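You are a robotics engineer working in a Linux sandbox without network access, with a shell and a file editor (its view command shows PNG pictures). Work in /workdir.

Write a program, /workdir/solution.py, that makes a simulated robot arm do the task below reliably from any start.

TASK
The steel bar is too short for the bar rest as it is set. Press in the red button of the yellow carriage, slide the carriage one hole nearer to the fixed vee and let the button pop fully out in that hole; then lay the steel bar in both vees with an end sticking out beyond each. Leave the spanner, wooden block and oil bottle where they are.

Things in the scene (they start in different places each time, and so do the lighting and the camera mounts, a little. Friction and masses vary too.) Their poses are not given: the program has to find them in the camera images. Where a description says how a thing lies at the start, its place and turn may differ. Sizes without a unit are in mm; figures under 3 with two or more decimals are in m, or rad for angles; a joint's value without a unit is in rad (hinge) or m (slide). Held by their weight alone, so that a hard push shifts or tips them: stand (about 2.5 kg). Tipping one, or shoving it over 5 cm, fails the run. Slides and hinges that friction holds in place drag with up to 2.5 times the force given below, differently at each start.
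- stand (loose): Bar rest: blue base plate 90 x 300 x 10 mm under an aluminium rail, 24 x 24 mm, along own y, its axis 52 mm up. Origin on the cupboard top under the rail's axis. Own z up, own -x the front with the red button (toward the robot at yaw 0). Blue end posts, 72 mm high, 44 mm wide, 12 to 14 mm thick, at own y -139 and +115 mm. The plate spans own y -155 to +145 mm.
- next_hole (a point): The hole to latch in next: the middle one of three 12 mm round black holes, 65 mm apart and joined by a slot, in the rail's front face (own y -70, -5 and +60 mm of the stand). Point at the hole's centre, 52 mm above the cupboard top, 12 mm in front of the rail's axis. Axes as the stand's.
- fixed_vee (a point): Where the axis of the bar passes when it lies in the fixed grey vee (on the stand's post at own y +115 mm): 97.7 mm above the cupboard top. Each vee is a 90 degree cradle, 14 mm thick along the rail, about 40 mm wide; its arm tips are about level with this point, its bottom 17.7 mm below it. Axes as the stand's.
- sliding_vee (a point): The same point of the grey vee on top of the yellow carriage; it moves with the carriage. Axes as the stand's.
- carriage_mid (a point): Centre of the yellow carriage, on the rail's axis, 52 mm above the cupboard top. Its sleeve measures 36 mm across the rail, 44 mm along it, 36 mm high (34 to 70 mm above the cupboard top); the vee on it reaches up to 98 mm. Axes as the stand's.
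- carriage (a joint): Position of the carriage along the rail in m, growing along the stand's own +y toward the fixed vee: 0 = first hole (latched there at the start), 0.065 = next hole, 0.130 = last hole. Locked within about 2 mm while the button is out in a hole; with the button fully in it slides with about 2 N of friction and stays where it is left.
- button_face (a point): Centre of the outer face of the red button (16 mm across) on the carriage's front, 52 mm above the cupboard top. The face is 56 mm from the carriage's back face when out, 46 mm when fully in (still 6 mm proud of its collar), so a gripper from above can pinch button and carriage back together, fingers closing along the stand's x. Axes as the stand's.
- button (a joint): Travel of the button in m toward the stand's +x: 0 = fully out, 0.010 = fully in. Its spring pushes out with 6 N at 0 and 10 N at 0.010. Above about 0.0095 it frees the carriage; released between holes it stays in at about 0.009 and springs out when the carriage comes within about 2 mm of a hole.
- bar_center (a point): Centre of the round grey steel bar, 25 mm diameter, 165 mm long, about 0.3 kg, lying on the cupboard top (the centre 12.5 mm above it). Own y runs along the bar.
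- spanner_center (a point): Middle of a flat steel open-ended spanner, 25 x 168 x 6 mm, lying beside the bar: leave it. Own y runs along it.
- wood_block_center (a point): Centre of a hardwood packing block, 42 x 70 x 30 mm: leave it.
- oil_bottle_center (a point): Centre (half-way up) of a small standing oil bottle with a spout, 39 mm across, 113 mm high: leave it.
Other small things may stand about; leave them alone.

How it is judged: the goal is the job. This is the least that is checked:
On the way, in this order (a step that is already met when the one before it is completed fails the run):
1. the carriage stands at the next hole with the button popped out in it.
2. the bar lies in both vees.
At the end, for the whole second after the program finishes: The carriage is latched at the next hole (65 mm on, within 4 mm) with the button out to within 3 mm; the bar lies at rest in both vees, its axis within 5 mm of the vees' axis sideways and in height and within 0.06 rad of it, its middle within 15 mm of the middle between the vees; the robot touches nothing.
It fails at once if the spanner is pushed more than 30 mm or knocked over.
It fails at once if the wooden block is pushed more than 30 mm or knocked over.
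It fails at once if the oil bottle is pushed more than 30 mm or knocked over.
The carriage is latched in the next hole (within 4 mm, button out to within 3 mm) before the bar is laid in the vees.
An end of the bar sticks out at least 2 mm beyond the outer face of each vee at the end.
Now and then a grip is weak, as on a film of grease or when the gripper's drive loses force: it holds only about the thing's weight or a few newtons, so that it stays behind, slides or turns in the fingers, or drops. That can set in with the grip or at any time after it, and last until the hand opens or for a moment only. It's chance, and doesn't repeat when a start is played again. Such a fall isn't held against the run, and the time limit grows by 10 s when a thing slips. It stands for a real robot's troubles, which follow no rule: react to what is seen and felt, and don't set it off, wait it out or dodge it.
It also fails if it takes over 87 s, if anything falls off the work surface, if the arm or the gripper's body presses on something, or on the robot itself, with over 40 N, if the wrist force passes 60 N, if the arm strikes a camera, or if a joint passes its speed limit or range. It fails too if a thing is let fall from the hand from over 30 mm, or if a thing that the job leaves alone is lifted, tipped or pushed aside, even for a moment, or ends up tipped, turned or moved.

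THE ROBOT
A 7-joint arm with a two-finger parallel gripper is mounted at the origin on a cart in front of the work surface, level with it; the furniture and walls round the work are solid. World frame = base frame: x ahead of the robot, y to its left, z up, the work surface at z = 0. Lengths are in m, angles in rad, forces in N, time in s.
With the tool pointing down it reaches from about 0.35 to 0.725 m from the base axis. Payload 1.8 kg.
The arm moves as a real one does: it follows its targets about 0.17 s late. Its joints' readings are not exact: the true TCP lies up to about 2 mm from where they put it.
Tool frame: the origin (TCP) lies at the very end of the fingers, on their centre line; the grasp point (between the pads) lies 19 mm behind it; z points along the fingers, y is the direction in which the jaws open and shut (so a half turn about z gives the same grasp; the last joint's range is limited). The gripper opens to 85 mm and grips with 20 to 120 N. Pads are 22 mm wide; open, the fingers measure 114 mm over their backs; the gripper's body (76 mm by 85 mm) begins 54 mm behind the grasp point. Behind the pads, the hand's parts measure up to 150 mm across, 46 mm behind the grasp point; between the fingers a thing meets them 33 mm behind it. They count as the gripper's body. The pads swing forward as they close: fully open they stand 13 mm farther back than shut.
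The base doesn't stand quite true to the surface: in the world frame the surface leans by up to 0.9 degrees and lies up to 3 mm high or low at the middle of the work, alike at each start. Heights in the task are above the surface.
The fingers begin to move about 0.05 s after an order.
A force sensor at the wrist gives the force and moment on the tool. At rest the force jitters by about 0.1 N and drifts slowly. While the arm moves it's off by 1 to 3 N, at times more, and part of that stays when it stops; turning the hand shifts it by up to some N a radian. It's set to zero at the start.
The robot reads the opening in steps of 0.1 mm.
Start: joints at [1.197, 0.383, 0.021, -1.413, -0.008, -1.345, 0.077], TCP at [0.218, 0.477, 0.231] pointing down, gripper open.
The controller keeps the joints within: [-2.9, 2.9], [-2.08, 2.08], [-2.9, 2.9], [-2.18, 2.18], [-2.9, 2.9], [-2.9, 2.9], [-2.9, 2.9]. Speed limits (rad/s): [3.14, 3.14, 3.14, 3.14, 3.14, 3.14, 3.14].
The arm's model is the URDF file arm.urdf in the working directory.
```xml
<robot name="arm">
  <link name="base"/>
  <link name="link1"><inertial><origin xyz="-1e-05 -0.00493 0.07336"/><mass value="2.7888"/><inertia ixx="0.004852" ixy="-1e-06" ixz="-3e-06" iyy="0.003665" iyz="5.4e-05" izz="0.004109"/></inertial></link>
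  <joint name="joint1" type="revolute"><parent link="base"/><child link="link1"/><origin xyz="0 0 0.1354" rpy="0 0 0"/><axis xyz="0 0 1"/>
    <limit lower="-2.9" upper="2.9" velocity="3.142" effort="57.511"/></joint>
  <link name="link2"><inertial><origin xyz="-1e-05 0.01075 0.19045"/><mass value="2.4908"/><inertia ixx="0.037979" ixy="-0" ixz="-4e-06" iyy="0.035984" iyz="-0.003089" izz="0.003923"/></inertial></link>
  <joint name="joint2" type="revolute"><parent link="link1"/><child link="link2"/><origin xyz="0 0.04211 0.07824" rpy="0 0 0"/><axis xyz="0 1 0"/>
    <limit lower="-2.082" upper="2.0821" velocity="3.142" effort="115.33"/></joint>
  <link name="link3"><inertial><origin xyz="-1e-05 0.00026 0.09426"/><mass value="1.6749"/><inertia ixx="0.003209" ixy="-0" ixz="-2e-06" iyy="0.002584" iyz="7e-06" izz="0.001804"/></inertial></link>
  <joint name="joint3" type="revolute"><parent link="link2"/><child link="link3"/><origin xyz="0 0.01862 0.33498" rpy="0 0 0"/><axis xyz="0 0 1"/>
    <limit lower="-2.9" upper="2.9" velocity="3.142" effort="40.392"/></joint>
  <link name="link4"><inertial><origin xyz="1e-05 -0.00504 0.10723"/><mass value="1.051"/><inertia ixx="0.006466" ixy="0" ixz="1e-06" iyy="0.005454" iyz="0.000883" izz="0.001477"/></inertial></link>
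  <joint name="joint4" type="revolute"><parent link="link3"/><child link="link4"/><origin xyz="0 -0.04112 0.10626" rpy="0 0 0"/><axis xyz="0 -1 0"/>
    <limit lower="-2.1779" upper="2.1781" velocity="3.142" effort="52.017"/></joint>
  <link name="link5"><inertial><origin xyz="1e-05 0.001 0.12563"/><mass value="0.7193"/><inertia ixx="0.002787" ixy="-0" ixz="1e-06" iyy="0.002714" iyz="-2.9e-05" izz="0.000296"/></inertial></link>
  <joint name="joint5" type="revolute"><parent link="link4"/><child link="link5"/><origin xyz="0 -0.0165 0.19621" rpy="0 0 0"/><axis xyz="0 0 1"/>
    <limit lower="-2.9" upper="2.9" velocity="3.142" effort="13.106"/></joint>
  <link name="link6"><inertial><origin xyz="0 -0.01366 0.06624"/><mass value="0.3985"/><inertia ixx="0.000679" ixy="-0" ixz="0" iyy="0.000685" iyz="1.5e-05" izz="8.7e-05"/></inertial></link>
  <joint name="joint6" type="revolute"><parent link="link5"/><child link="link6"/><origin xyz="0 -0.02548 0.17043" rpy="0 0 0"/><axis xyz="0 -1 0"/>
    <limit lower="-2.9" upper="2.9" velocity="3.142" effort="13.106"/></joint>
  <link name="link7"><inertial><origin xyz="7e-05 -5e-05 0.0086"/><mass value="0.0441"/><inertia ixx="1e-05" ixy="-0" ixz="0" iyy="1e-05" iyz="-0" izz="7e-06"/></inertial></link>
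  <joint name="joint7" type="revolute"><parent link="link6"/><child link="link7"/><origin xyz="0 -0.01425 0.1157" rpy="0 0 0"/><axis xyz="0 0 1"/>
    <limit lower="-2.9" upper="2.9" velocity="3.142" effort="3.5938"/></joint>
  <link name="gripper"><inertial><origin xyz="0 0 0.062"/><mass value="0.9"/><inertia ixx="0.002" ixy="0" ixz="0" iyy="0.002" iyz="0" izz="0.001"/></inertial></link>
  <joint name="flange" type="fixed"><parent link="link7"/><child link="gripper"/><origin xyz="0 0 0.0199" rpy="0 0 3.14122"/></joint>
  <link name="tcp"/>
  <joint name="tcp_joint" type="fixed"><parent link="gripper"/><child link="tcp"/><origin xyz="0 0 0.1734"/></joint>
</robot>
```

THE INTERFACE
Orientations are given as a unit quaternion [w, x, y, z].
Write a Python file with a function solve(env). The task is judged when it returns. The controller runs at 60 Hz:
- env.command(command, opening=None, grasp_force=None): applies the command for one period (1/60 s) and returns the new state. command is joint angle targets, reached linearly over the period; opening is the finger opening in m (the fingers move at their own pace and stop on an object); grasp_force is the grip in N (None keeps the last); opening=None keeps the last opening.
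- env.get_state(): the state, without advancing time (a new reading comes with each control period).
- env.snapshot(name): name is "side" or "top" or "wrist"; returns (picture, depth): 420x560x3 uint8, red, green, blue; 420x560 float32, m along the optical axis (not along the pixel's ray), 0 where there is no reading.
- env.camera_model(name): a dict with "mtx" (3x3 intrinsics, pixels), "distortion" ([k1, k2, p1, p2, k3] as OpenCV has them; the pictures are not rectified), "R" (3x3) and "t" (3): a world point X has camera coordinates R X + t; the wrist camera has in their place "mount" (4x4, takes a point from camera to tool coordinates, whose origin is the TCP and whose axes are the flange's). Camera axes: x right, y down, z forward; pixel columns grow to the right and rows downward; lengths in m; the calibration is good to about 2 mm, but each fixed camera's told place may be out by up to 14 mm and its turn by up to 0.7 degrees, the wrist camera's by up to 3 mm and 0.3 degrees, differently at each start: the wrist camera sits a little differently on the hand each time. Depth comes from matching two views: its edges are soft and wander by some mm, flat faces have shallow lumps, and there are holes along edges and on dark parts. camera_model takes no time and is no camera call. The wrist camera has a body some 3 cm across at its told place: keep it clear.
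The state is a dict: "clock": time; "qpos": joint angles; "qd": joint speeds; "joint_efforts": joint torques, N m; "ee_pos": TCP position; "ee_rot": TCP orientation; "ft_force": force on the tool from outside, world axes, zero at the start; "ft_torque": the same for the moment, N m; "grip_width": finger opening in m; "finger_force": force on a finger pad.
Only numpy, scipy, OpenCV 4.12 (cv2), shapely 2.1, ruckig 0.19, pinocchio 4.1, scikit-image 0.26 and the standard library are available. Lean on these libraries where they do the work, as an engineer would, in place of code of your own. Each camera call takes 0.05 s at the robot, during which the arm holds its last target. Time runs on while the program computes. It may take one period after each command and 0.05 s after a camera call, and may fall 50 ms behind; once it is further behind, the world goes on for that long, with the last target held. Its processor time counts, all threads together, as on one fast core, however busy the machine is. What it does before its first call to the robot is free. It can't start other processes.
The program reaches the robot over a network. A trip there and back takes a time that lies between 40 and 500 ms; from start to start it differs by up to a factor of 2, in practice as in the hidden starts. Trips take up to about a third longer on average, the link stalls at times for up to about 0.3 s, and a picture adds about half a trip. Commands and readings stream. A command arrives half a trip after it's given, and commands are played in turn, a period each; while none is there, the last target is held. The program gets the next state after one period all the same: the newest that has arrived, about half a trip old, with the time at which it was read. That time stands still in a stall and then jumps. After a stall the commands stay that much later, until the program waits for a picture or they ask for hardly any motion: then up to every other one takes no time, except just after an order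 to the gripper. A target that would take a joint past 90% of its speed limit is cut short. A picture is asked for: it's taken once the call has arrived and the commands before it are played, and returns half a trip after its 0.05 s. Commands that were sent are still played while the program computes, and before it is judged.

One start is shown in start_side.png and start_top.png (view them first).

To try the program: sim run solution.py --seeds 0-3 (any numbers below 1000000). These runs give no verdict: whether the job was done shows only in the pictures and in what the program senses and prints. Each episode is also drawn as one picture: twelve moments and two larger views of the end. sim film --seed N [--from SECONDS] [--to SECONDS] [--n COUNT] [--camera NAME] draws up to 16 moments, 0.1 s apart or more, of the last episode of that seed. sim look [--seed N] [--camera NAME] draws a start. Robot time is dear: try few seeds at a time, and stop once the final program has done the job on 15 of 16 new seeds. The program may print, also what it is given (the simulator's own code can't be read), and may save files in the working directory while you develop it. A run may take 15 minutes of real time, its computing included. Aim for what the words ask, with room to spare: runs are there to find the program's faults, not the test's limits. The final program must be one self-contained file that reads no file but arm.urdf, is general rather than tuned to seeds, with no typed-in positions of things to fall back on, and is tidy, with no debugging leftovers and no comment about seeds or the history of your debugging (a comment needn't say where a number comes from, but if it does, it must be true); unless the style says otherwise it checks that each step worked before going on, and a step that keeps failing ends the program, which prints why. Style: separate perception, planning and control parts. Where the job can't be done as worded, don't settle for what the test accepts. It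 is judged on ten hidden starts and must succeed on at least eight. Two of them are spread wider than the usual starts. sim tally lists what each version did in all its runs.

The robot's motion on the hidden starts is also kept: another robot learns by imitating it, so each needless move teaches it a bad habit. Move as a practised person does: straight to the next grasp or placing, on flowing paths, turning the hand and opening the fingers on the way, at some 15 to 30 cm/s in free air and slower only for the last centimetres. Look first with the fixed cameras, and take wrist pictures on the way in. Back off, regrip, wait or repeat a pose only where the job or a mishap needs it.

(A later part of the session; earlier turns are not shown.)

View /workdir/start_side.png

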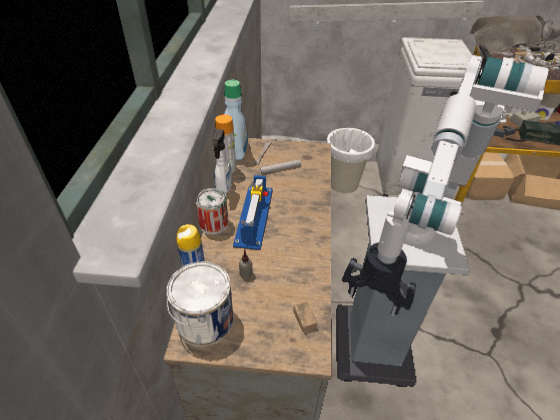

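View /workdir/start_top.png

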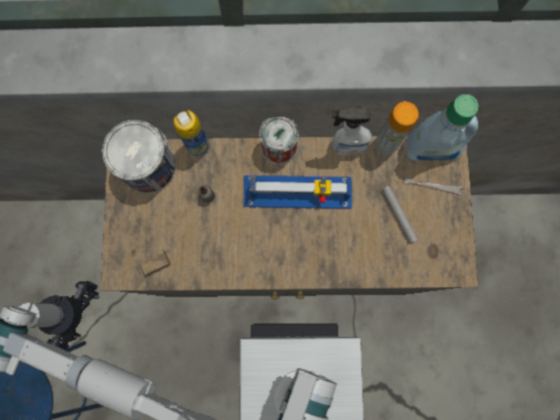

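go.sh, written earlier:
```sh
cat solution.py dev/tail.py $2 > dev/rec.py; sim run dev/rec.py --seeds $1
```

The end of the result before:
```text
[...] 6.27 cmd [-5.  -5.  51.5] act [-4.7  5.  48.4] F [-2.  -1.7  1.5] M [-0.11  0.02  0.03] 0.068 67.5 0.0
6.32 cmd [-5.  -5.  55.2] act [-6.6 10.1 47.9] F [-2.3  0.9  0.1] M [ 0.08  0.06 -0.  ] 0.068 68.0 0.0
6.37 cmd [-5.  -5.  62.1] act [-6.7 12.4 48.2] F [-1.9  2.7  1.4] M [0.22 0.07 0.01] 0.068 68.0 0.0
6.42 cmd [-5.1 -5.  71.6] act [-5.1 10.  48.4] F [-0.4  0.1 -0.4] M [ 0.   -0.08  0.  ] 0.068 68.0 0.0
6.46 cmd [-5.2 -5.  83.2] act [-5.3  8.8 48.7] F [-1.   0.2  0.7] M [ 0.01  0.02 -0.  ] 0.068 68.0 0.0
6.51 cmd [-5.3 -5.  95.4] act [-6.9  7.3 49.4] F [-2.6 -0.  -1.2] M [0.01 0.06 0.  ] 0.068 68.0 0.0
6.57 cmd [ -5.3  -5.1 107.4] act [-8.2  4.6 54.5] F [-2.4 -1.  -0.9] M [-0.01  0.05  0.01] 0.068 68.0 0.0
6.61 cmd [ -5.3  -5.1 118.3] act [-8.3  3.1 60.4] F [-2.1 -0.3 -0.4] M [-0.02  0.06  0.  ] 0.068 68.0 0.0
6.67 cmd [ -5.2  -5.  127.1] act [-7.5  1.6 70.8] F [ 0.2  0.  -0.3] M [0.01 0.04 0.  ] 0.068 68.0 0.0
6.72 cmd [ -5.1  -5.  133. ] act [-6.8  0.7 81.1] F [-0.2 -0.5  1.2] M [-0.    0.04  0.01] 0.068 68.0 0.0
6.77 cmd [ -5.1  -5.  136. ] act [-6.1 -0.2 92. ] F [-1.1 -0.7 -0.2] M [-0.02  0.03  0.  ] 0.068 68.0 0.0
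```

```bash
cd /workdir; cat > dev/jl.py <<'E'
import sys,pickle,glob;import numpy as np
d=pickle.load(open(sorted(glob.glob('data/run_*'))[int(sys.argv[1])],'rb'));a,b,st=float(sys.argv[2]),float(sys.argv[3]),int(sys.argv[4])
np.set_printoptions(suppress=True,linewidth=200)
for q,o,s in d['log'][::st]:
    if a<=s['clock']<=b: print('%.2f'%s['clock'],((s['qpos']-q)*1e3).round(1),s['joint_efforts'].round(2),s['grip_width'])
E
python3 dev/jl.py -1 3.8 7.4 4;  python3 dev/log.py -1 7 17 5
```

View /workdir/pics/film_19_0.png

```text
3.80 [  1.3 -24.4   0.3  17.    0.6 -42.8  -1.2] [ -0.4  -14.2   -1.9    4.2   -0.33   0.42  -0.04] 0.068
3.87 [  1.3 -22.9   0.3  11.5   0.2 -35.   -1.2] [ -0.73 -13.64  -1.97   3.97  -0.37   0.41   0.  ] 0.068
3.94 [  1.4 -22.9   0.3   6.    0.3 -28.9  -1.2] [ -1.07 -13.24  -2.03   3.82  -0.4    0.43   0.07] 0.068
4.01 [  1.7 -23.1   0.3   1.    0.4 -23.8  -1.1] [ -1.42 -13.21  -2.09   3.75  -0.43   0.43   0.12] 0.068
4.07 [  1.9 -17.1   0.3  -0.8   0.3 -16.   -0.8] [ -1.37 -13.27  -2.13   3.75  -0.47   0.43   0.1 ] 0.068
4.13 [ 1.8 -9.2  0.4 -0.6  0.9 -8.3 -0.6] [ -1.51 -13.61  -2.19   3.88  -0.55   0.4    0.1 ] 0.068
4.20 [ 1.2 -3.7  0.3 -0.7  0.1 -3.1 -0.4] [ -1.23 -14.38  -2.24   4.39  -0.62   0.4    0.11] 0.068
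4.27 [ 0.8 -1.3  0.3 -0.6  0.2 -0.4 -0.3] [ -1.38 -13.95  -2.3    4.52  -0.66   0.4    0.11] 0.068
4.33 [ 0.7 -1.1 -0.5 -1.7  2.3 -6.4  2.8] [ -1.6  -12.5   -1.35   5.86  -0.7    1.4    0.03] 0.05984
4.40 [ 0.3 -1.4 -1.1 -1.1  2.3 -5.2 12. ] [ -1.34 -12.42  -1.54   5.44  -0.82   1.5   -0.02] 0.050048
4.47 [ 0.5 -1.9 -0.8  1.   0.3 -2.3 12.1] [ -1.58 -12.43  -1.56   3.6   -0.72   0.76  -0.02] 0.044744
4.53 [ 0.5 -1.9 -0.8  0.9 -0.1 -2.2 12. ] [ -1.59 -12.42  -1.55   4.36  -0.73   0.78  -0.02] 0.044744
4.60 [-4.  -0.9 -0.8  0.4 -0.2 -0.8  7.5] [ -1.58 -12.41  -1.55   4.35  -0.73   0.8   -0.02] 0.044744
4.67 [-16.7   0.3  -0.8  -0.4  -0.    1.   -5.3] [ -1.39 -12.42  -1.54   4.39  -0.73   0.8   -0.02] 0.044744
4.72 [-30.9  -0.3  -0.8  -0.5   0.6   0.5 -19.6] [  0.3  -12.99  -1.55   4.49  -0.73   0.71   0.06] 0.044744
4.79 [-41.3  -0.4  -1.2  -1.3  -2.5   0.6 -28.3] [  1.41 -14.79  -1.55   4.88  -0.56   0.29   0.06] 0.044744
4.87 [-50.9  -0.6  -1.7  -2.3  -6.8   0.7 -33. ] [  2.02 -15.1   -1.32   5.19  -0.32   0.13   0.12] 0.044744
4.92 [-55.1  -0.7  -8.4  -3.5  -9.1   1.9 -40.5] [  2.84 -14.85  -0.89   5.5   -0.29  -0.02   0.11] 0.044744
5.01 [-54.9  -0.8 -12.9  -5.3 -19.8   2.2 -34.9] [  5.43 -14.39   0.71   6.28   0.64  -0.19   0.1 ] 0.044744
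5.07 [-56.2  -1.8 -12.4  -6.7 -16.3   3.1 -38.2] [  3.39 -13.8    0.49   6.86   0.43  -0.32   0.11] 0.044744
5.13 [-55.3  -2.6 -12.4  -8.  -14.5   3.7 -39.1] [  3.39 -12.92   1.67   7.21   0.44  -0.39   0.1 ] 0.044744
5.20 [-54.8  -3.3 -12.1  -9.1 -13.9   3.9 -38.7] [  3.7  -13.27   1.82   7.37   0.53  -0.37   0.11] 0.044744
5.27 [-53.9  -3.8 -11.2 -10.  -12.3   4.  -38.5] [  3.22 -13.16   1.5    7.44   0.45  -0.32   0.09] 0.044744
5.33 [-50.2  -3.9 -10.6 -10.  -11.8   3.6 -35.8] [  4.01 -13.31   2.11   7.61   0.54  -0.24   0.06] 0.044744
5.41 [-33.5  -2.8  -9.3  -7.4  -9.9   2.3 -20.5] [  3.62 -13.17   1.91   7.68   0.48  -0.19   0.03] 0.044744
5.47 [-21.1  -1.7  -8.   -5.1  -8.3   1.1  -9.7] [  3.68 -13.19   2.07   7.72   0.51  -0.12  -0.03] 0.044744
5.53 [-10.9  -1.   -5.5  -2.9  -4.6   0.4  -2. ] [  2.8  -13.     1.5    7.54   0.4   -0.09  -0.09] 0.044744
5.60 [-5.  -0.6 -3.4 -1.5 -2.3 -0.   1.8] [  2.74 -12.95   1.46   7.54   0.33  -0.06  -0.16] 0.044744
5.67 [-2.5 -0.4 -2.7 -0.9 -2.1 -0.3  3.1] [  3.51 -12.98   2.03   7.68   0.38  -0.01  -0.22] 0.044744
5.74 [-1.6 -0.3 -2.5 -0.7 -1.8 -0.4  3.2] [  3.77 -12.93   2.23   7.71   0.39   0.03  -0.28] 0.044744
5.81 [-1.1 -0.2 -2.  -0.5 -1.3 -0.4  3.3] [  3.75 -12.88   2.23   7.69   0.39   0.05  -0.39] 0.044744
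5.86 [-0.8 -0.2 -1.6 -0.4 -1.3 -0.6  3. ] [  3.65 -12.86   2.15   7.8    0.4    0.09  -0.47] 0.044744
5.93 [-0.3 -0.2 -0.9 -0.5 -1.7 -0.7  1.9] [  3.53 -12.75   2.1    7.92   0.44   0.18  -0.42] 0.044744
6.00 [-0.1 -0.2 -0.7 -0.5 -1.5 -0.7  1.7] [  3.6  -12.66   2.17   8.     0.45   0.24  -0.44] 0.044744
6.07 [-0.  -0.2 -0.5 -0.4 -1.2 -0.6  1.4] [  3.64 -12.58   2.2    8.09   0.47   0.33  -0.46] 0.044744
6.13 [ 0.2  0.2 -0.3 -1.5  2.3 -3.3 -2.1] [  3.26 -13.65   2.11   8.21   0.28   1.1   -0.16] 0.049368
6.19 [  0.5   1.8   0.4  -1.7  13.1  -4.5 -16.6] [  3.13 -17.25   1.39   8.32   0.15   1.61   0.07] 0.0578
6.27 [  1.7   3.6  11.6  -1.2  12.5   9.7 -16.5] [  1.74 -15.    -0.29   7.85   0.07   0.38   0.07] 0.067456
6.33 [ 9.3 12.3 14.1 -6.2 15.1 18.  -5.7] [ -1.88 -15.17  -1.24   7.77  -0.22   0.13   0.07] 0.068
6.40 [  9.5  29.5  14.4 -16.2  15.5  49.7 -11.2] [  0.44 -17.47  -1.25   7.96  -0.7   -0.45   0.11] 0.068
6.46 [  8.2  50.2  13.4 -30.6  11.7  84.5  -8.6] [ -1.21 -22.9   -1.87   8.05  -0.67  -0.52   0.1 ] 0.068
6.53 [  7.4  69.8  11.4 -47.3  11.3 113.5  -5.8] [ -1.24 -26.93  -2.29   9.62  -0.89  -0.4    0.1 ] 0.068
6.60 [  6.8  76.7   8.3 -58.3   6.  126.1  -4. ] [ -1.23 -25.42  -1.93   9.37  -0.76  -0.38   0.09] 0.068
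6.67 [  4.7  74.4   7.  -63.    5.6 130.3  -3.7] [ -1.24 -24.48  -1.94   9.26  -0.61  -0.46   0.03] 0.068
6.73 [  2.4  63.1   6.6 -58.3   5.4 116.5  -3.5] [ -1.24 -23.24  -1.88   9.19  -0.38  -0.45  -0.04] 0.068
6.81 [  1.7  43.9   6.  -43.1   4.8  84.1  -3.5] [ -1.15 -21.67  -1.66   9.    -0.17  -0.45  -0.12] 0.068
6.87 [  1.9  28.5   6.1 -28.4   5.3  55.2  -3.9] [ -1.36 -20.89  -1.69   8.97  -0.04  -0.44  -0.11] 0.068
6.94 [  2.7  13.8   6.1 -13.1   5.3  26.5  -4.2] [ -1.38 -20.16  -1.78   8.86  -0.03  -0.44  -0.09] 0.068
7.00 [ 4.1  7.5  5.5 -6.4  5.4 13.6 -4.2] [ -1.37 -20.52  -1.73   9.04  -0.5   -0.44   0.04] 0.068
7.06 [ 5.6  4.3  4.8 -3.2  5.8  6.7 -3.8] [ -2.16 -20.9   -2.18   9.36  -0.79  -0.41   0.11] 0.068
7.29 [ 0.2  1.3  1.1 -0.5  1.7  0.6 -1.4] [ -1.23 -22.02  -1.73   9.7   -0.79  -0.43   0.1 ] 0.068
7.35 [ 3.1  2.9  0.8  2.5  1.6 -0.5  0.7] [ -1.24 -21.95  -1.76   9.67  -0.8   -0.43   0.1 ] 0.068
7.06 cmd [ -5.  -5. 135.] act [ -5.7   1.6 131.5] F [-1.5  0.2  1.2] M [ 0.01  0.06 -0.01] 0.068 68.0 0.0
7.29 cmd [ -5.   -5.1 135. ] act [ -5.4  -4.  134.1] F [-1.3  0.   0.1] M [-0.01  0.03  0.  ] 0.052 68.0 0.0
7.37 cmd [ -6.1  -8.4 135.1] act [ -5.2  -5.  134.4] F [-1.   0.2  0.4] M [0.   0.04 0.  ] 0.052 68.0 0.0
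7.46 cmd [ -9.5 -19.  135.2] act [ -5.1  -5.5 134.7] F [-1.1  0.1  0.2] M [-0.01  0.03  0.01] 0.052 59.8 0.0
7.53 cmd [-15.3 -36.5 135.4] act [ -5.   -5.6 135.1] F [-0.9  0.4  0.1] M [0.01 0.03 0.01] 0.052 52.4 0.0
7.62 cmd [-22.8 -59.4 135.6] act [ -4.8  -8.  136.5] F [-1.   2.5 -0.2] M [ 0.16  0.   -0.01] 0.052 52.0 0.0
7.72 cmd [-30.4 -83.1 135.7] act [ -9.  -23.7 136.6] F [-0.9  0.9  0.1] M [0.01 0.02 0.  ] 0.052 52.0 0.0
7.79 cmd [ -37.6 -105.8  135.7] act [-14.3 -38.6 136.6] F [-0.9  2.1  0.8] M [0.08 0.03 0.  ] 0.052 52.0 0.0
7.88 cmd [ -44.9 -128.6  135.5] act [-20.5 -61.3 137. ] F [-0.5  1.4  1.5] M [-0.01  0.02 -0.01] 0.052 52.0 0.0
7.97 cmd [ -52.1 -151.3  135.3] act [-28.3 -85.9 137.1] F [-0.8  0.7  0.8] M [0.03 0.01 0.  ] 0.052 52.0 0.0
8.05 cmd [ -59.4 -174.1  134.9] act [ -35.5 -108.8  137.2] F [-1.3  0.9 -0.6] M [0.01 0.03 0.  ] 0.052 52.0 0.0
8.12 cmd [ -66.7 -196.9  134.3] act [ -41.3 -126.9  137.1] F [-1.5  0.7  1.1] M [0.01 0.02 0.  ] 0.052 52.0 0.0
8.20 cmd [ -73.9 -219.6  133.6] act [ -48.5 -149.8  136.8] F [-2.1  1.1  1. ] M [0.01 0.02 0.  ] 0.052 52.0 0.0
8.30 cmd [ -81.2 -242.4  132.7] act [ -57.2 -177.1  136.3] F [ 0.3 -0.1  0.6] M [ 0.03  0.01 -0.  ] 0.052 52.0 0.0
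8.38 cmd [ -88.5 -265.1  131.6] act [ -64.5 -200.   135.8] F [-1.1 -0.3  1.6] M [ 0.02  0.02 -0.  ] 0.052 52.0 0.0
8.45 cmd [ -95.7 -287.8  130.3] act [ -70.3 -218.2  135.8] F [-2.   0.1  0.9] M [ 0.03  0.02 -0.01] 0.052 52.0 0.0
8.54 cmd [-103.  -310.6  128.8] act [ -79.2 -243.3  135.5] F [-0.1  0.2  0.3] M [ 0.01 -0.01 -0.  ] 0.052 52.0 0.0
8.62 cmd [-110.2 -333.3  127. ] act [ -88.7 -264.8  133.5] F [-0.3 -1.5 -0.8] M [0.03 0.02 0.01] 0.052 52.0 0.0
8.70 cmd [-117.5 -355.9  124.9] act [ -96.4 -284.8  132.2] F [-0.6 -0.9  1.1] M [0.02 0.02 0.01] 0.052 52.0 0.0
8.79 cmd [-124.6 -378.2  122.4] act [-104.2 -309.5  130.6] F [1.3 0.6 0.3] M [0.02 0.   0.  ] 0.052 52.0 0.0
8.87 cmd [-130.2 -396.2  120.1] act [-110.6 -329.9  129. ] F [-1.1  0.3 -1. ] M [ 0.02 -0.01 -0.  ] 0.052 52.0 0.0
8.96 cmd [-133.3 -406.6  118.7] act [-118.2 -354.8  126.7] F [-0.6 -1.3  0.3] M [ 0.   -0.02  0.  ] 0.052 52.0 0.0
9.04 cmd [-134.4 -410.4  118.1] act [-124.5 -376.6  124.5] F [-0.6 -0.5  1.5] M [ 0.02 -0.02 -0.  ] 0.052 52.0 0.0
9.11 cmd [-134.1 -409.6  118.2] act [-130.1 -392.4  122.9] F [-0.7 -0.8  0.2] M [-0.03 -0.03 -0.  ] 0.052 52.0 0.0
9.21 cmd [-133.9 -408.9  118.3] act [-137.6 -407.6  121.4] F [-1.3 -1.6 -0.6] M [-0.03  0.03  0.  ] 0.052 52.0 0.0
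9.29 cmd [-133.9 -408.9  118.3] act [-138.5 -411.4  120.4] F [-0.1 -0.5  0.3] M [-0.03  0.02 -0.01] 0.052 52.0 0.0
9.57 cmd [-133.9 -408.9  118.2] act [-132.7 -407.4  118.6] F [0.6 0.3 0.6] M [ 0.04 -0.03  0.  ] 0.052 52.0 0.0
9.65 cmd [-133.7 -409.6  114.7] act [-133.7 -408.7  118.4] F [ 0.2 -0.6  0.8] M [-0.03  0.01 -0.  ] 0.052 52.0 0.0
9.73 cmd [-133.  -411.6  103.7] act [-133.2 -408.3  118.1] F [ 0.2 -0.1  0.4] M [-0.01 -0.02 -0.  ] 0.052 52.0 0.0
9.82 cmd [-132.2 -414.    86. ] act [-132.3 -407.3  116.9] F [0.3 0.3 0.8] M [ 0.02 -0.   -0.  ] 0.052 52.0 0.0
9.90 cmd [-131.7 -415.6   66.6] act [-130.8 -408.5  112.3] F [-0.7  1.2  0.6] M [ 0.04 -0.   -0.  ] 0.052 52.0 0.0
9.98 cmd [-131.5 -416.    48.2] act [-129.  -414.1  101.5] F [-0.6  0.5  0.6] M [-0.03 -0.04  0.  ] 0.052 52.0 0.0
10.07 cmd [-131.5 -415.6   31.2] act [-128.7 -415.5   85.3] F [ 0.4  1.2 -0.4] M [ 0.01 -0.01 -0.01] 0.052 52.0 0.0
10.15 cmd [-131.4 -415.7   20.5] act [-128.5 -417.1   67.6] F [ 0.2  1.4 -0.3] M [-0.   -0.01 -0.  ] 0.052 52.0 0.0
10.23 cmd [-131.3 -415.8   16.6] act [-128.3 -417.3   49.8] F [-1.4  1.4  0.4] M [ 0.01 -0.01 -0.  ] 0.052 52.0 0.0
10.32 cmd [-131.3 -415.8   13.4] act [-128.5 -417.2   34.8] F [ 0.1 -0.5 -0.3] M [ 0.01 -0.01  0.  ] 0.052 52.0 0.0
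10.39 cmd [-131.3 -415.8    9.3] act [-128.8 -417.2   25.8] F [ 0.3  0.6 -0.6] M [ 0.01 -0.01 -0.01] 0.052 52.0 0.0
10.47 cmd [-131.3 -415.8    5.2] act [-129.2 -416.8   19.6] F [0.7 0.6 0.5] M [ 0.02 -0.02 -0.  ] 0.052 52.0 0.0
10.56 cmd [-131.3 -415.8    4.1] act [-129.6 -416.5   14.7] F [0.5 0.2 0.6] M [ 0.01 -0.01 -0.  ] 0.052 52.0 0.0
10.65 cmd [-131.3 -415.8    5. ] act [-130.1 -416.1    9.9] F [ 0.7 -0.3  0.9] M [-0.   -0.01  0.  ] 0.052 52.0 0.0
10.73 cmd [-131.3 -415.8    5. ] act [-130.6 -415.9    6.7] F [0.3 0.  0.3] M [ 0.01 -0.   -0.  ] 0.0 52.0 0.0
10.80 cmd [-131.3 -415.8    5. ] act [-130.8 -415.9    5.8] F [-0.1  0.   0.6] M [ 0.01 -0.01  0.  ] 0.0 49.5 0.0
10.90 cmd [-131.3 -415.8    5. ] act [-131.  -416.1    5.4] F [0.2 0.4 0.7] M [ 0.02 -0.01 -0.  ] 0.0 35.0 0.0
10.99 cmd [-131.3 -415.8    5. ] act [-130.8 -416.1    5.6] F [0.4 0.4 0.2] M [ 0.03 -0.02 -0.  ] 0.0 23.1 50.6
11.06 cmd [-131.3 -415.8    5. ] act [-130.9 -416.1    5.5] F [0.6 0.6 3.6] M [ 0.07 -0.06 -0.  ] 0.0 23.1 51.0
11.16 cmd [-131.2 -415.7    7.4] act [-130.9 -416.1    5.5] F [0.2 0.7 4.2] M [ 0.07 -0.05 -0.01] 0.0 23.1 51.1
11.22 cmd [-131.2 -415.6   17.1] act [-130.9 -416.1    5.5] F [0.2 0.8 4.5] M [ 0.1  -0.05  0.  ] 0.0 23.1 51.2
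11.32 cmd [-131.1 -415.3   34.3] act [-130.9 -416.1    5.5] F [ 0.9 -0.2  3.3] M [-0.05 -0.19 -0.  ] 0.0 23.1 51.1
11.39 cmd [-131.1 -414.9   58. ] act [-133.5 -413.4    6.3] F [-0.2 -0.  -4.6] M [-0.01  0.01 -0.01] 0.0 23.1 50.5
11.48 cmd [-130.5 -413.    83.2] act [-136.6 -410.4   16.1] F [-0.2  0.6 -4.9] M [0.01 0.01 0.01] 0.0 23.1 50.4
11.57 cmd [-122.9 -385.6   92.6] act [-135.3 -411.7   33.4] F [-0.7  0.4 -3.2] M [-0.03 -0.01  0.01] 0.0 23.1 50.4
11.65 cmd [-116.6 -363.2   99.8] act [-134.  -412.2   55. ] F [ 1.7 -0.8 -0.3] M [-0.07 -0.1   0.01] 0.0 23.1 50.4
11.73 cmd [-110.3 -340.9  106.1] act [-136.8 -408.4   74.5] F [-0.  -2.9 -1.3] M [-0.19  0.15  0.01] 0.0 23.1 50.4
11.82 cmd [-104.  -318.5  111.7] act [-132.  -394.5   88.5] F [-2.6 -3.  -0.2] M [-0.21  0.15  0.  ] 0.0 23.1 50.5
11.90 cmd [ -97.7 -295.9  116.8] act [-119.7 -367.    96.6] F [ 0.8 -1.  -1.3] M [-0.08  0.11 -0.  ] 0.0 23.1 50.5
11.98 cmd [ -91.4 -273.3  121.3] act [-108.6 -339.3  103.1] F [ 3.1  2.5 -1.7] M [ 0.31 -0.27  0.  ] 0.0 23.1 50.4
12.06 cmd [ -85.  -250.6  125.5] act [-106.2 -323.5  109. ] F [-1.  -0.  -2.7] M [-0.14  0.1   0.  ] 0.0 23.1 50.4
12.15 cmd [ -78.6 -227.8  129.2] act [ -99.7 -300.2  114.6] F [ 0.9 -0.9 -2.5] M [-0.09  0.07  0.  ] 0.0 23.1 50.4
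12.22 cmd [ -72.2 -204.9  132.4] act [ -92.7 -278.4  118.8] F [ 0.6  0.3 -1.1] M [ 0.06 -0.06 -0.01] 0.0 23.1 50.4
12.32 cmd [ -65.8 -182.   135.1] act [ -84.7 -252.   123.5] F [ 0.9  1.  -2.3] M [ 0.02 -0.07  0.  ] 0.0 23.1 50.4
12.40 cmd [ -59.4 -159.   137.3] act [ -78.7 -229.6  127. ] F [-1.6  1.5 -3.5] M [ 0.06 -0.02 -0.01] 0.0 23.1 50.4
12.48 cmd [ -52.9 -136.   139. ] act [ -72.9 -209.3  130.2] F [-0.7  1.2 -1.1] M [-0.05 -0.07 -0.  ] 0.0 23.1 50.4
12.57 cmd [ -46.5 -112.9  140.1] act [ -68.2 -186.5  131.8] F [-0.5  2.5 -1.9] M [-0.02 -0.02 -0.  ] 0.0 23.1 50.4
12.64 cmd [-40.1 -89.9 140.8] act [ -64.  -165.3  132.8] F [-1.6  1.2 -1.8] M [0.03 0.02 0.  ] 0.0 23.1 50.4
12.73 cmd [-33.6 -66.8 141. ] act [ -57.1 -139.8  135.2] F [-1.1 -0.8 -1.5] M [-0.02  0.02  0.  ] 0.0 23.1 50.4
12.82 cmd [-27.2 -43.7 140.7] act [ -49.8 -116.9  137.8] F [-1.1 -0.4 -2.2] M [-0.   -0.01  0.  ] 0.0 23.1 50.4
12.89 cmd [-20.7 -20.7 139.9] act [-44.  -96.8 138.8] F [-1.4 -0.6 -2.4] M [-0.03  0.02  0.  ] 0.0 23.1 50.4
12.98 cmd [-14.3   2.3 138.7] act [-36.9 -71.2 139.2] F [-0.7 -0.7 -1.5] M [0.02 0.02 0.  ] 0.0 23.1 50.4
13.06 cmd [ -8.   24.8 137.1] act [-31.  -50.9 139. ] F [-0.7  0.5 -1.3] M [0.01 0.01 0.  ] 0.0 23.1 50.5
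13.15 cmd [ -3.   42.4 135.4] act [-23.8 -25.7 138.3] F [ 0.3 -0.3 -2.3] M [ 0.02  0.01 -0.  ] 0.0 23.1 50.5
13.23 cmd [ -0.   52.3 134.4] act [-17.3  -2.8 137.1] F [-0.8  0.7 -2.7] M [0.02 0.02 0.01] 0.0 23.1 50.5
13.30 cmd [  1.   55.6 134. ] act [-12.6  14.8 135.9] F [ 0.6  0.9 -2.9] M [0.05 0.   0.01] 0.0 23.1 50.5
13.40 cmd [  0.8  54.6 134.1] act [ -7.3  35.9 134. ] F [-0.5  1.6 -2.5] M [ 0.12  0.02 -0.  ] 0.0 23.1 50.5
13.47 cmd [  0.6  54.  134.2] act [ -4.6  44.5 133.3] F [-1.7  1.5 -1.7] M [0.09 0.02 0.01] 0.0 23.1 50.5
13.57 cmd [  0.6  54.  134.2] act [ -1.5  50.2 133.5] F [-0.8  0.4 -2.5] M [0.04 0.01 0.01] 0.0 23.1 50.5
13.80 cmd [  0.6  54.  134.1] act [  0.2  52.4 134. ] F [-1.  -0.2 -2. ] M [-0.    0.02  0.  ] 0.0 23.1 50.5
13.88 cmd [  0.6  53.4 130.6] act [  0.3  53.  134.1] F [-1.2  0.2 -2.2] M [ 0.02  0.03 -0.  ] 0.0 23.1 50.5
13.97 cmd [  0.5  52.2 120.6] act [  0.4  53.4 134. ] F [-1.5  0.4 -1.7] M [0.02 0.03 0.01] 0.0 23.1 50.5
14.07 cmd [  0.4  51.7 109.8] act [  0.6  53.4 133. ] F [-1.4  0.7 -1.4] M [0.   0.05 0.  ] 0.0 23.1 50.5
14.13 cmd [  0.4  51.9 102.6] act [  2.   53.6 129.7] F [-1.3  0.4 -1.1] M [-0.01  0.04 -0.  ] 0.0 23.1 50.5
14.23 cmd [ 0.4 52.  99.5] act [  2.8  53.9 119.3] F [-1.4  0.4 -2.3] M [0.01 0.02 0.01] 0.0 23.1 50.5
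14.31 cmd [ 0.4 52.  95.6] act [  1.2  53.3 111.1] F [-1.5  0.7 -2.4] M [0.   0.05 0.  ] 0.0 23.1 50.5
14.38 cmd [ 0.4 52.  91.4] act [  0.3  52.8 105.8] F [-1.  -0.5 -2.1] M [ 0.01  0.04 -0.  ] 0.0 23.1 50.5
14.47 cmd [ 0.4 52.  88.7] act [  0.4  52.4 100.1] F [-1.   0.2 -2. ] M [-0.01  0.02  0.  ] 0.0 23.1 50.5
14.56 cmd [ 0.4 52.  89.8] act [ 0.5 52.3 95.8] F [-1.   0.  -2.3] M [-0.    0.03  0.01] 0.0 23.1 50.5
14.64 cmd [ 0.4 52.  89.9] act [ 0.3 52.2 92. ] F [-1.  -0.1 -2.9] M [0.   0.03 0.01] 0.0 23.1 50.5
14.72 cmd [ 0.4 52.  89.9] act [ 0.3 52.1 90.5] F [-1.2  0.2 -2.5] M [ 0.01  0.04 -0.  ] 0.052 23.1 50.5
14.82 cmd [ 0.4 52.  89.9] act [ 0.5 51.9 90.2] F [-1.2  0.3 -2.2] M [ 0.01  0.02 -0.  ] 0.052 24.5 11.1
14.89 cmd [ 0.4 52.  90. ] act [ 1.  51.5 90.5] F [-1.  -0.2  0.8] M [-0.01  0.03  0.01] 0.052 35.2 0.0
14.97 cmd [ 0.4 52.  93.5] act [ 1.2 51.4 90.5] F [-1.4  0.5  0.7] M [0.01 0.04 0.01] 0.052 47.6 0.0
15.06 cmd [  0.4  51.9 104.9] act [ 1.3 51.6 90.4] F [-1.5  0.5  0.6] M [ 0.03  0.05 -0.  ] 0.052 52.0 0.0
15.14 cmd [  0.3  51.9 122.7] act [ 1.2 51.5 90.4] F [-0.9  0.6  0.2] M [ 0.02 -0.02  0.  ] 0.052 52.0 0.0
15.22 cmd [  0.3  51.9 141.9] act [-2.8 51.  92.5] F [-1.2  0.6 -1.5] M [0.03 0.05 0.  ] 0.052 52.0 0.0
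15.31 cmd [  0.3  51.9 158.2] act [ -2.7  50.2 105.2] F [-2.2 -0.  -0.8] M [-0.01  0.02  0.02] 0.052 52.0 0.0
15.40 cmd [  0.5  51.9 167.5] act [ -0.7  50.9 123.1] F [-0.8 -0.1  1.2] M [ 0.01  0.02 -0.  ] 0.052 52.0 0.0
15.47 cmd [  0.6  51.9 169.2] act [ -0.4  51.  138.3] F [-1.1 -0.   1. ] M [-0.    0.04  0.  ] 0.052 52.0 0.0
15.56 cmd [  0.6  51.9 168. ] act [  0.1  51.1 152.3] F [-0.8 -0.8  1.3] M [0.   0.02 0.  ] 0.052 52.0 0.0
15.63 cmd [  0.6  51.9 167.7] act [  0.1  51.3 160.2] F [-0.6  0.1  1.1] M [ 0.01  0.02 -0.01] 0.052 52.0 0.0
15.72 cmd [  0.6  51.9 167.7] act [  0.   51.5 164.4] F [-0.4  0.5  1. ] M [ 0.02  0.01 -0.  ] 0.052 52.0 0.0
```

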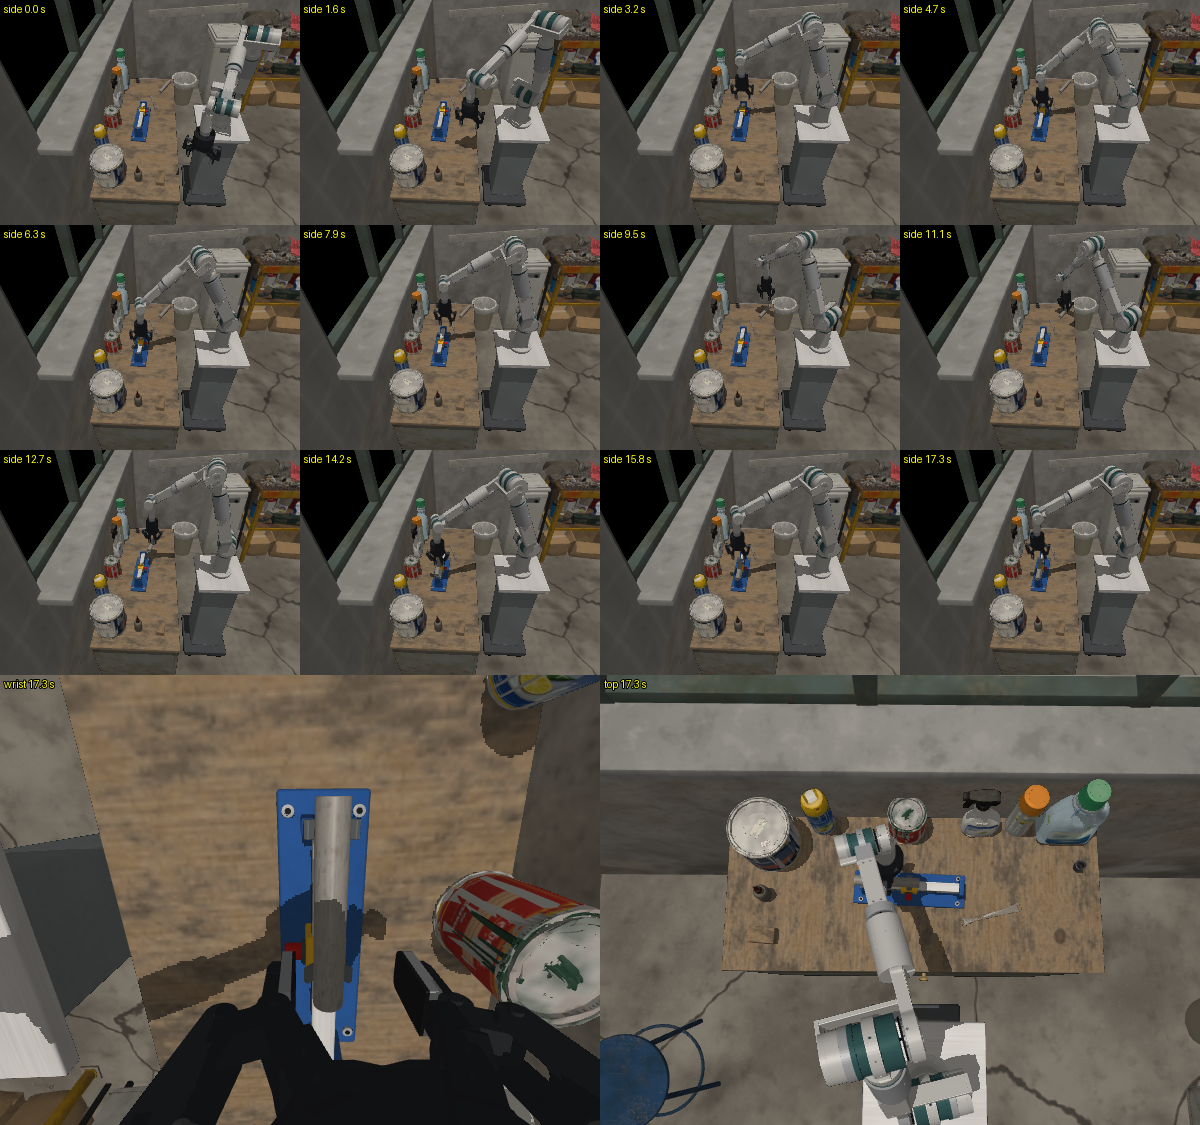

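```bash
cd /workdir; cat > dev/ed.py <<'E'
class Ed:
    def __enter__(s): s.s=open('solution.py').read(); return s
    def __call__(s,a,b):
        assert s.s.count(a)==1,(s.s.count(a),a)
        s.s=s.s.replace(a,b)
    def __exit__(s,t,*a):
        if t is None: open('solution.py','w').write(s.s)
E
PYTHONPATH=dev python3 - <<'E'
from ed import Ed
with Ed() as rep:
    rep("0.29, 1.0, 7.0","0.29, 0.8, 4.5")
    rep("LEAD = 0.07 ","LEAD = 0.05 ")
    rep('''        def arc(extra_lift, rise, pull_back):
            poses = [start]
            if lift + extra_lift > 0:
                poses += [shifted(start, share * (lift + extra_lift) * UP) for share in (0.3, 1)]
''','''        def arc(extra_lift, rise, pull_back):
            heights = [lift] * (lift > 0) + [lift + extra_lift] * (extra_lift > 0)
            poses = [start] + [shifted(start, height * UP) for height in heights]
''')
    rep("it begins with a straight lift","with a lift it sets off upward")
    rep("0.0, 0.09)","0.0, 0.12)")
    rep('''        robot.arrive(rail, 0.001)
''','''        robot.arrive(rail, 0.002)
        drag = np.clip((unloaded - robot.state["ft_force"]) @ rail, -6.0, 6.0)
        robot.ease(-self.SERVO_GIVE * drag * rail)
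''')
    rep('''        if not self.press_button():
            return
''','''        unloaded = np.array(robot.state["ft_force"])
        if not self.press_button():
            return
''')
    rep("travel = (NEXT_HOLE - self.stand.carriage) * rail","way = NEXT_HOLE - self.stand.carriage\n        travel = (way + np.sign(way) * self.SLIDE_LAG) * rail")
    rep("    SLIDE_SPEED = 0.09\n","""    SLIDE_SPEED = 0.09
    SLIDE_LAG = 0.0005                  # the dragged carriage stops a little short of the target
    SERVO_GIVE = 0.0025                 # m per N that the hand springs on when a load is let go
""")
    rep('''    def close(self, force):''','''    def ease(self, offset):
        """Shift the target quickly to take a push off the servos before letting go."""
        q = self.arm.inverse(shifted(self.pose, offset), self.q)
        if q is not None:
            self._back_to(q)

    def close(self, force):''')
    rep('''    def rise(self, height):
        """Draw the open hand straight up until the TCP is this high above the table."""
        robot = self.robot
        start = robot.pose
        climb = max(height - to_local(self.table, start.translation)[2], 0.0)
        above = shifted(start, -climb * start.rotation[:, 2])
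''','''    def rise(self, height):
        """Draw the open hand straight up until the TCP is this high above the table."""
        robot = self.robot
        start = robot.pose
        climb = max(height - to_local(self.table, start.translation)[2], 0.0)
        above = shifted(start, -climb * start.rotation[:, 2])
''')
E
sh dev/go.sh 0-3;  python3 dev/log.py -4 5.2 7.6 3
```

```text
seed 0: ran (13.14 s, 0.26 s of it while the program computed)
  peaks (forces smoothed over 0.04 s; joint_speed as a share of its limit): {'wrist_N': 14.98, 'joint_speed': 0.31}
  printed:
      3.1 s  carriage -0.3 mm along, button 0.4 mm in
      7.8 s  carriage 66.4 mm along, button 0.8 mm in
    Traceback (most recent call last):
      File "/workdir/dev/rec.py", line 1078, in solve
        r.job=Job(r);r.job.run()
                     ~~~~~~~~~^^
      File "/workdir/dev/rec.py", line 844, in run
        self.lay_bar()
        ~~~~~~~~~~~~^^
      File "/workdir/dev/rec.py", line 960, in lay_bar
        self.place_bar()
        ~~~~~~~~~~~~~~^^
      File "/workdir/dev/rec.py", line 1008, in place_bar
        stopped = robot.follow(planner.route(robot.pose, hover, robot.width, self.stand, held, lift),
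                               ~~~~~~~~~~~~~^^^^^^^^^^^^^^^^^^^^^^^^^^^^^^^^^^^^^^^^^^^^^^^^^^^^^^^^
      File "/workdir/dev/rec.py", line 599, in route
        return self.first_clear((arc(*shape) for shape in shapes), spare, -0.004, "a way to the next place")
               ~~~~~~~~~~~~~~~~^^^^^^^^^^^^^^^^^^^^^^^^^^^^^^^^^^^^^^^^^^^^^^^^^^^^^^^^^^^^^^^^^^^^^^^^^^^^^
      File "/workdir/dev/rec.py", line 552, in first_clear
        for option in options:
                      ^^^^^^^
      File "/workdir/dev/rec.py", line 599, in <genexpr>
        return self.first_clear((arc(*shape) for shape in shapes), spare, -0.004, "a way to the next place")
                                 ~~~^^^^^^^^
      File "/workdir/dev/rec.py", line 585, in arc
        heights = [lift] * (lift > 0) + [lift + extra_lift] * (extra_lift > 0)
                  ~~~~~~~^~~~~~~~~~~~
    TypeError: can't multiply sequence by non-int of type 'numpy.bool'
    
    data/run_1799219712348833291.pkl
seed 1: ran (30.09 s, 0.1 s of it while the program computed)
  peaks (forces smoothed over 0.04 s; joint_speed as a share of its limit): {'wrist_N': 16.07, 'joint_speed': 0.33}
  printed:
      3.0 s  carriage -3.1 mm along, button 1.3 mm in
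      8.7 s  carriage 54.6 mm along, button 9.1 mm in
     13.7 s  carriage 54.1 mm along, button 8.6 mm in
     18.7 s  carriage 55.1 mm along, button 9.1 mm in
     23.7 s  carriage 54.9 mm along, button 9.3 mm in
     28.7 s  carriage 54.7 mm along, button 9.2 mm in
    Stopped the carriage does not latch in the next hole
    data/run_1799219732346942010.pkl
seed 2: ran (14.39 s, 0.28 s of it while the program computed)
  peaks (forces smoothed over 0.04 s; joint_speed as a share of its limit): {'wrist_N': 12.78, 'joint_speed': 0.29}
  printed:
      2.8 s  carriage -3.0 mm along, button 0.1 mm in
      8.5 s  carriage 64.3 mm along, button 0.1 mm in
    Traceback (most recent call last):
      File "/workdir/dev/rec.py", line 1078, in solve
        r.job=Job(r);r.job.run()
                     ~~~~~~~~~^^
      File "/workdir/dev/rec.py", line 844, in run
        self.lay_bar()
        ~~~~~~~~~~~~^^
      File "/workdir/dev/rec.py", line 960, in lay_bar
        self.place_bar()
        ~~~~~~~~~~~~~~^^
      File "/workdir/dev/rec.py", line 1008, in place_bar
        stopped = robot.follow(planner.route(robot.pose, hover, robot.width, self.stand, held, lift),
                               ~~~~~~~~~~~~~^^^^^^^^^^^^^^^^^^^^^^^^^^^^^^^^^^^^^^^^^^^^^^^^^^^^^^^^
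      File "/workdir/dev/rec.py", line 599, in route
        return self.first_clear((arc(*shape) for shape in shapes), spare, -0.004, "a way to the next place")
               ~~~~~~~~~~~~~~~~^^^^^^^^^^^^^^^^^^^^^^^^^^^^^^^^^^^^^^^^^^^^^^^^^^^^^^^^^^^^^^^^^^^^^^^^^^^^^
      File "/workdir/dev/rec.py", line 552, in first_clear
        for option in options:
                      ^^^^^^^
      File "/workdir/dev/rec.py", line 599, in <genexpr>
        return self.first_clear((arc(*shape) for shape in shapes), spare, -0.004, "a way to the next place")
                                 ~~~^^^^^^^^
      File "/workdir/dev/rec.py", line 585, in arc
        heights = [lift] * (lift > 0) + [lift + extra_lift] * (extra_lift > 0)
                  ~~~~~~~^~~~~~~~~~~~
    TypeError: can't multiply sequence by non-int of type 'numpy.bool'
    
    data/run_1799219714977334306.pkl
seed 3: ran (30.12 s, 0.19 s of it while the program computed)
  peaks (forces smoothed over 0.04 s; joint_speed as a share of its limit): {'wrist_N': 13.83, 'joint_speed': 0.35}
  printed:
      3.2 s  carriage -2.9 mm along, button 0.7 mm in
      8.9 s  carriage 49.2 mm along, button 9.1 mm in
     13.9 s  carriage 58.2 mm along, button 8.3 mm in
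     19.0 s  carriage 60.9 mm along, button 8.3 mm in
     23.8 s  carriage 60.7 mm along, button 8.3 mm in
     28.7 s  carriage 60.6 mm along, button 8.3 mm in
    Stopped the carriage does not latch in the next hole
    data/run_1799219728442225375.pkl
seed 0 drawn, picture: /workdir/pics/film_23_0.png
seed 1 drawn, picture: /workdir/pics/film_23_1.png
seed 2 drawn, picture: /workdir/pics/film_23_2.png
seed 3 drawn, picture: /workdir/pics/film_23_3.png
4 run
5.21 cmd [ -5.  -36.6  50. ] act [ -4.8 -70.4  50.7] F [ 2.3 -2.6  5.5] M [ 0.05  0.41 -0.01] 0.0 44.7 40.1
5.27 cmd [ -5.  -32.1  50. ] act [ -5.  -70.2  50.9] F [ 1.8 -5.7  2.1] M [-0.16  0.44 -0.01] 0.0 44.6 40.5
5.30 cmd [ -5.  -27.6  50. ] act [ -4.9 -68.2  50.8] F [ 2.8 -5.5  1.2] M [-0.18  0.38  0.  ] 0.0 44.6 41.0
5.36 cmd [ -5.  -23.1  50. ] act [ -4.9 -61.8  50.8] F [ 2.3 -3.   3.5] M [-0.11  0.36  0.  ] 0.0 44.6 41.3
5.42 cmd [ -5.  -18.6  50. ] act [ -5.  -56.6  50.8] F [ 2.  -3.3  2.2] M [-0.11  0.35 -0.01] 0.0 44.6 41.4
5.46 cmd [ -5.  -14.1  50. ] act [ -5.  -53.2  50.7] F [ 1.8 -4.4  2.9] M [-0.15  0.35 -0.  ] 0.0 44.6 41.2
5.51 cmd [-5.  -9.8 50. ] act [ -5.  -48.4  50.7] F [ 2.  -4.5  3.1] M [-0.13  0.36 -0.  ] 0.0 44.6 41.3
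5.56 cmd [-5.  -6.4 50. ] act [ -5.  -43.7  50.7] F [ 2.4 -3.3  3.5] M [-0.12  0.37 -0.  ] 0.0 44.6 41.3
5.61 cmd [-5.  -4.5 50. ] act [ -5.  -39.3  50.6] F [ 2.2 -3.3  2.8] M [-0.13  0.36 -0.01] 0.0 44.6 41.2
5.66 cmd [-5.  -4.1 50. ] act [ -5.  -34.8  50.6] F [ 2.7 -3.5  2.8] M [-0.15  0.34 -0.  ] 0.0 44.6 41.2
5.72 cmd [-5.  -4.3 50. ] act [ -5.  -29.6  50.6] F [ 2.8 -4.4  3.2] M [-0.13  0.37  0.  ] 0.0 44.6 41.3
5.76 cmd [-5.  -4.5 50. ] act [ -5.  -26.3  50.5] F [ 2.2 -3.7  2.9] M [-0.12  0.41 -0.02] 0.0 44.6 41.3
5.81 cmd [-5.  -4.5 50. ] act [ -5.  -22.7  50.5] F [ 2.3 -3.6  3. ] M [-0.18  0.45 -0.02] 0.0 44.6 41.3
5.85 cmd [-5.  -4.5 50. ] act [ -5.  -19.6  50.5] F [ 2.2 -3.6  2.9] M [-0.25  0.46 -0.  ] 0.0 44.6 41.5
5.91 cmd [-5.  -4.5 50. ] act [ -4.9 -15.6  50.4] F [ 2.1 -3.7  3.9] M [-0.32  0.52 -0.04] 0.0 44.6 41.6
5.95 cmd [-5.  -4.5 50. ] act [ -4.9 -13.4  50.4] F [ 2.5 -3.2  4.1] M [-0.37  0.52 -0.08] 0.0 44.6 41.7
6.01 cmd [-5.  -4.5 50. ] act [ -4.9 -11.2  50.4] F [ 1.7 -2.6  4.3] M [-0.42  0.54 -0.16] 0.0 44.6 41.9
6.06 cmd [-5.  -4.5 50. ] act [-4.9 -9.8 50.4] F [ 1.8 -3.   4.2] M [-0.46  0.55 -0.2 ] 0.0 44.6 42.0
6.12 cmd [-5.  -4.5 50. ] act [-4.9 -8.5 50.3] F [ 1.5 -2.9  4.2] M [-0.5   0.56 -0.25] 0.0 44.6 42.1
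6.15 cmd [-5.  -4.5 50. ] act [-4.9 -7.9 50.3] F [ 1.6 -3.   4.7] M [-0.53  0.57 -0.26] 0.0 44.6 42.2
6.20 cmd [-5.  -4.5 50. ] act [-4.9 -7.2 50.3] F [ 1.8 -3.3  4.9] M [-0.55  0.55 -0.29] 0.0 44.6 42.2
6.26 cmd [-5.  -4.5 50. ] act [-4.9 -6.5 50.3] F [ 1.5 -3.5  4.9] M [-0.59  0.55 -0.32] 0.0 44.6 42.3
6.32 cmd [-5.  -8.8 50. ] act [-4.9 -6.  50.3] F [ 1.6 -3.3  5.2] M [-0.59  0.56 -0.35] 0.0 44.6 42.4
6.36 cmd [ -5.  -13.1  50. ] act [-4.9 -5.8 50.3] F [ 1.8 -3.1  5. ] M [-0.59  0.56 -0.35] 0.068 44.6 42.4
6.42 cmd [ -5.  -13.1  50. ] act [-4.9 -5.7 50.3] F [ 1.8 -3.1  5. ] M [-0.6   0.56 -0.36] 0.068 44.6 42.4
6.46 cmd [ -5.  -13.1  50. ] act [-4.9 -5.7 50.3] F [ 1.8 -3.2  5.1] M [-0.61  0.55 -0.39] 0.068 44.6 42.4
6.50 cmd [ -5.  -13.1  50. ] act [-5.1 -5.5 50. ] F [ 0.7 -2.4  3.7] M [-0.28  0.23 -0.2 ] 0.068 46.1 10.6
6.56 cmd [ -5.  -13.1  50. ] act [-8.5 -4.7 48.8] F [-10.3  -4.2   0.3] M [-0.43  1.36  0.09] 0.068 54.1 3.5
6.60 cmd [ -5.  -13.1  50.2] act [-7.6 -3.9 48.4] F [-2.7 -0.2 -0.5] M [0.01 0.11 0.  ] 0.068 60.2 0.0
6.66 cmd [ -5.  -13.1  51.2] act [-5.1 -0.2 48.5] F [0.5 0.4 1.4] M [-0.01  0.03  0.  ] 0.068 67.5 0.0
6.72 cmd [ -5.  -13.1  53.8] act [-6.6  1.5 48.4] F [-1.4 -0.5  1.5] M [-0.04  0.1   0.  ] 0.068 68.0 0.0
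6.76 cmd [ -5.  -13.1  58.4] act [-6.   1.6 48.4] F [-2.   2.5  1.6] M [ 0.2   0.08 -0.01] 0.068 68.0 0.0
6.82 cmd [ -5.  -13.1  65.2] act [-4.5 -2.8 48.8] F [-0.1  0.2  0. ] M [ 0.02 -0.05  0.01] 0.068 68.0 0.0
6.86 cmd [ -5.1 -13.1  73.8] act [-5.  -5.3 48.9] F [-0.6 -0.4  1.1] M [-0.03  0.02 -0.  ] 0.068 68.0 0.0
6.90 cmd [ -5.1 -13.1  83.5] act [-6.4 -6.9 49.3] F [-1.6  0.6  1. ] M [0.04 0.05 0.01] 0.068 68.0 0.0
6.96 cmd [ -5.1 -13.1  93.7] act [ -7.6 -10.2  52.6] F [-1.8 -0.6 -0. ] M [-0.04  0.05  0.  ] 0.068 68.0 0.0
7.00 cmd [ -5.1 -13.1 103.8] act [ -7.8 -12.   56.9] F [-1.4  0.  -0.2] M [-0.02  0.04  0.  ] 0.068 68.0 0.0
7.06 cmd [ -5.1 -13.1 113.3] act [ -7.4 -12.7  64.9] F [-1.6 -0.   0.7] M [0.   0.04 0.  ] 0.068 68.0 0.0
7.11 cmd [ -5.1 -13.1 121.5] act [ -6.9 -12.5  72.9] F [-1.5  0.9  0.7] M [0.02 0.04 0.  ] 0.068 68.0 0.0
7.16 cmd [ -5.1 -13.1 128. ] act [ -6.3 -12.3  81.9] F [-0.6  1.7  2. ] M [ 0.01  0.03 -0.01] 0.068 68.0 0.0
7.21 cmd [ -5.  -13.1 132.3] act [ -5.9 -12.2  91.2] F [-1.4  0.5  0.7] M [0.   0.03 0.  ] 0.068 68.0 0.0
7.26 cmd [ -5.  -13.1 134.6] act [ -5.5 -12.1 100.6] F [-1.4  1.1  0.2] M [0.02 0.03 0.  ] 0.068 68.0 0.0
7.31 cmd [ -5.  -13.1 135.3] act [ -5.3 -12.  109.3] F [-0.9  0.5  0.9] M [-0.    0.03  0.  ] 0.068 68.0 0.0
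7.35 cmd [ -5.  -13.1 135.3] act [ -5.1 -11.9 115.8] F [-0.3  0.1  1.8] M [0.   0.03 0.01] 0.068 68.0 0.0
7.42 cmd [ -5.  -13.1 135. ] act [ -5.1 -11.6 124. ] F [-1.9  0.4  1.3] M [-0.01  0.04  0.  ] 0.068 68.0 0.0
7.46 cmd [ -5.  -13.1 135. ] act [ -5.2 -11.5 127.6] F [-1.2  0.9  1. ] M [0.   0.03 0.  ] 0.068 68.0 0.0
7.50 cmd [ -5.  -13.1 135. ] act [ -5.2 -11.3 130.1] F [-1.1  0.5  1.3] M [ 0.    0.03 -0.  ] 0.068 68.0 0.0
7.54 cmd [ -5.  -13.1 135. ] act [ -5.4 -11.1 131.7] F [-0.8  0.9  0.6] M [0.01 0.03 0.01] 0.068 68.0 0.0
```

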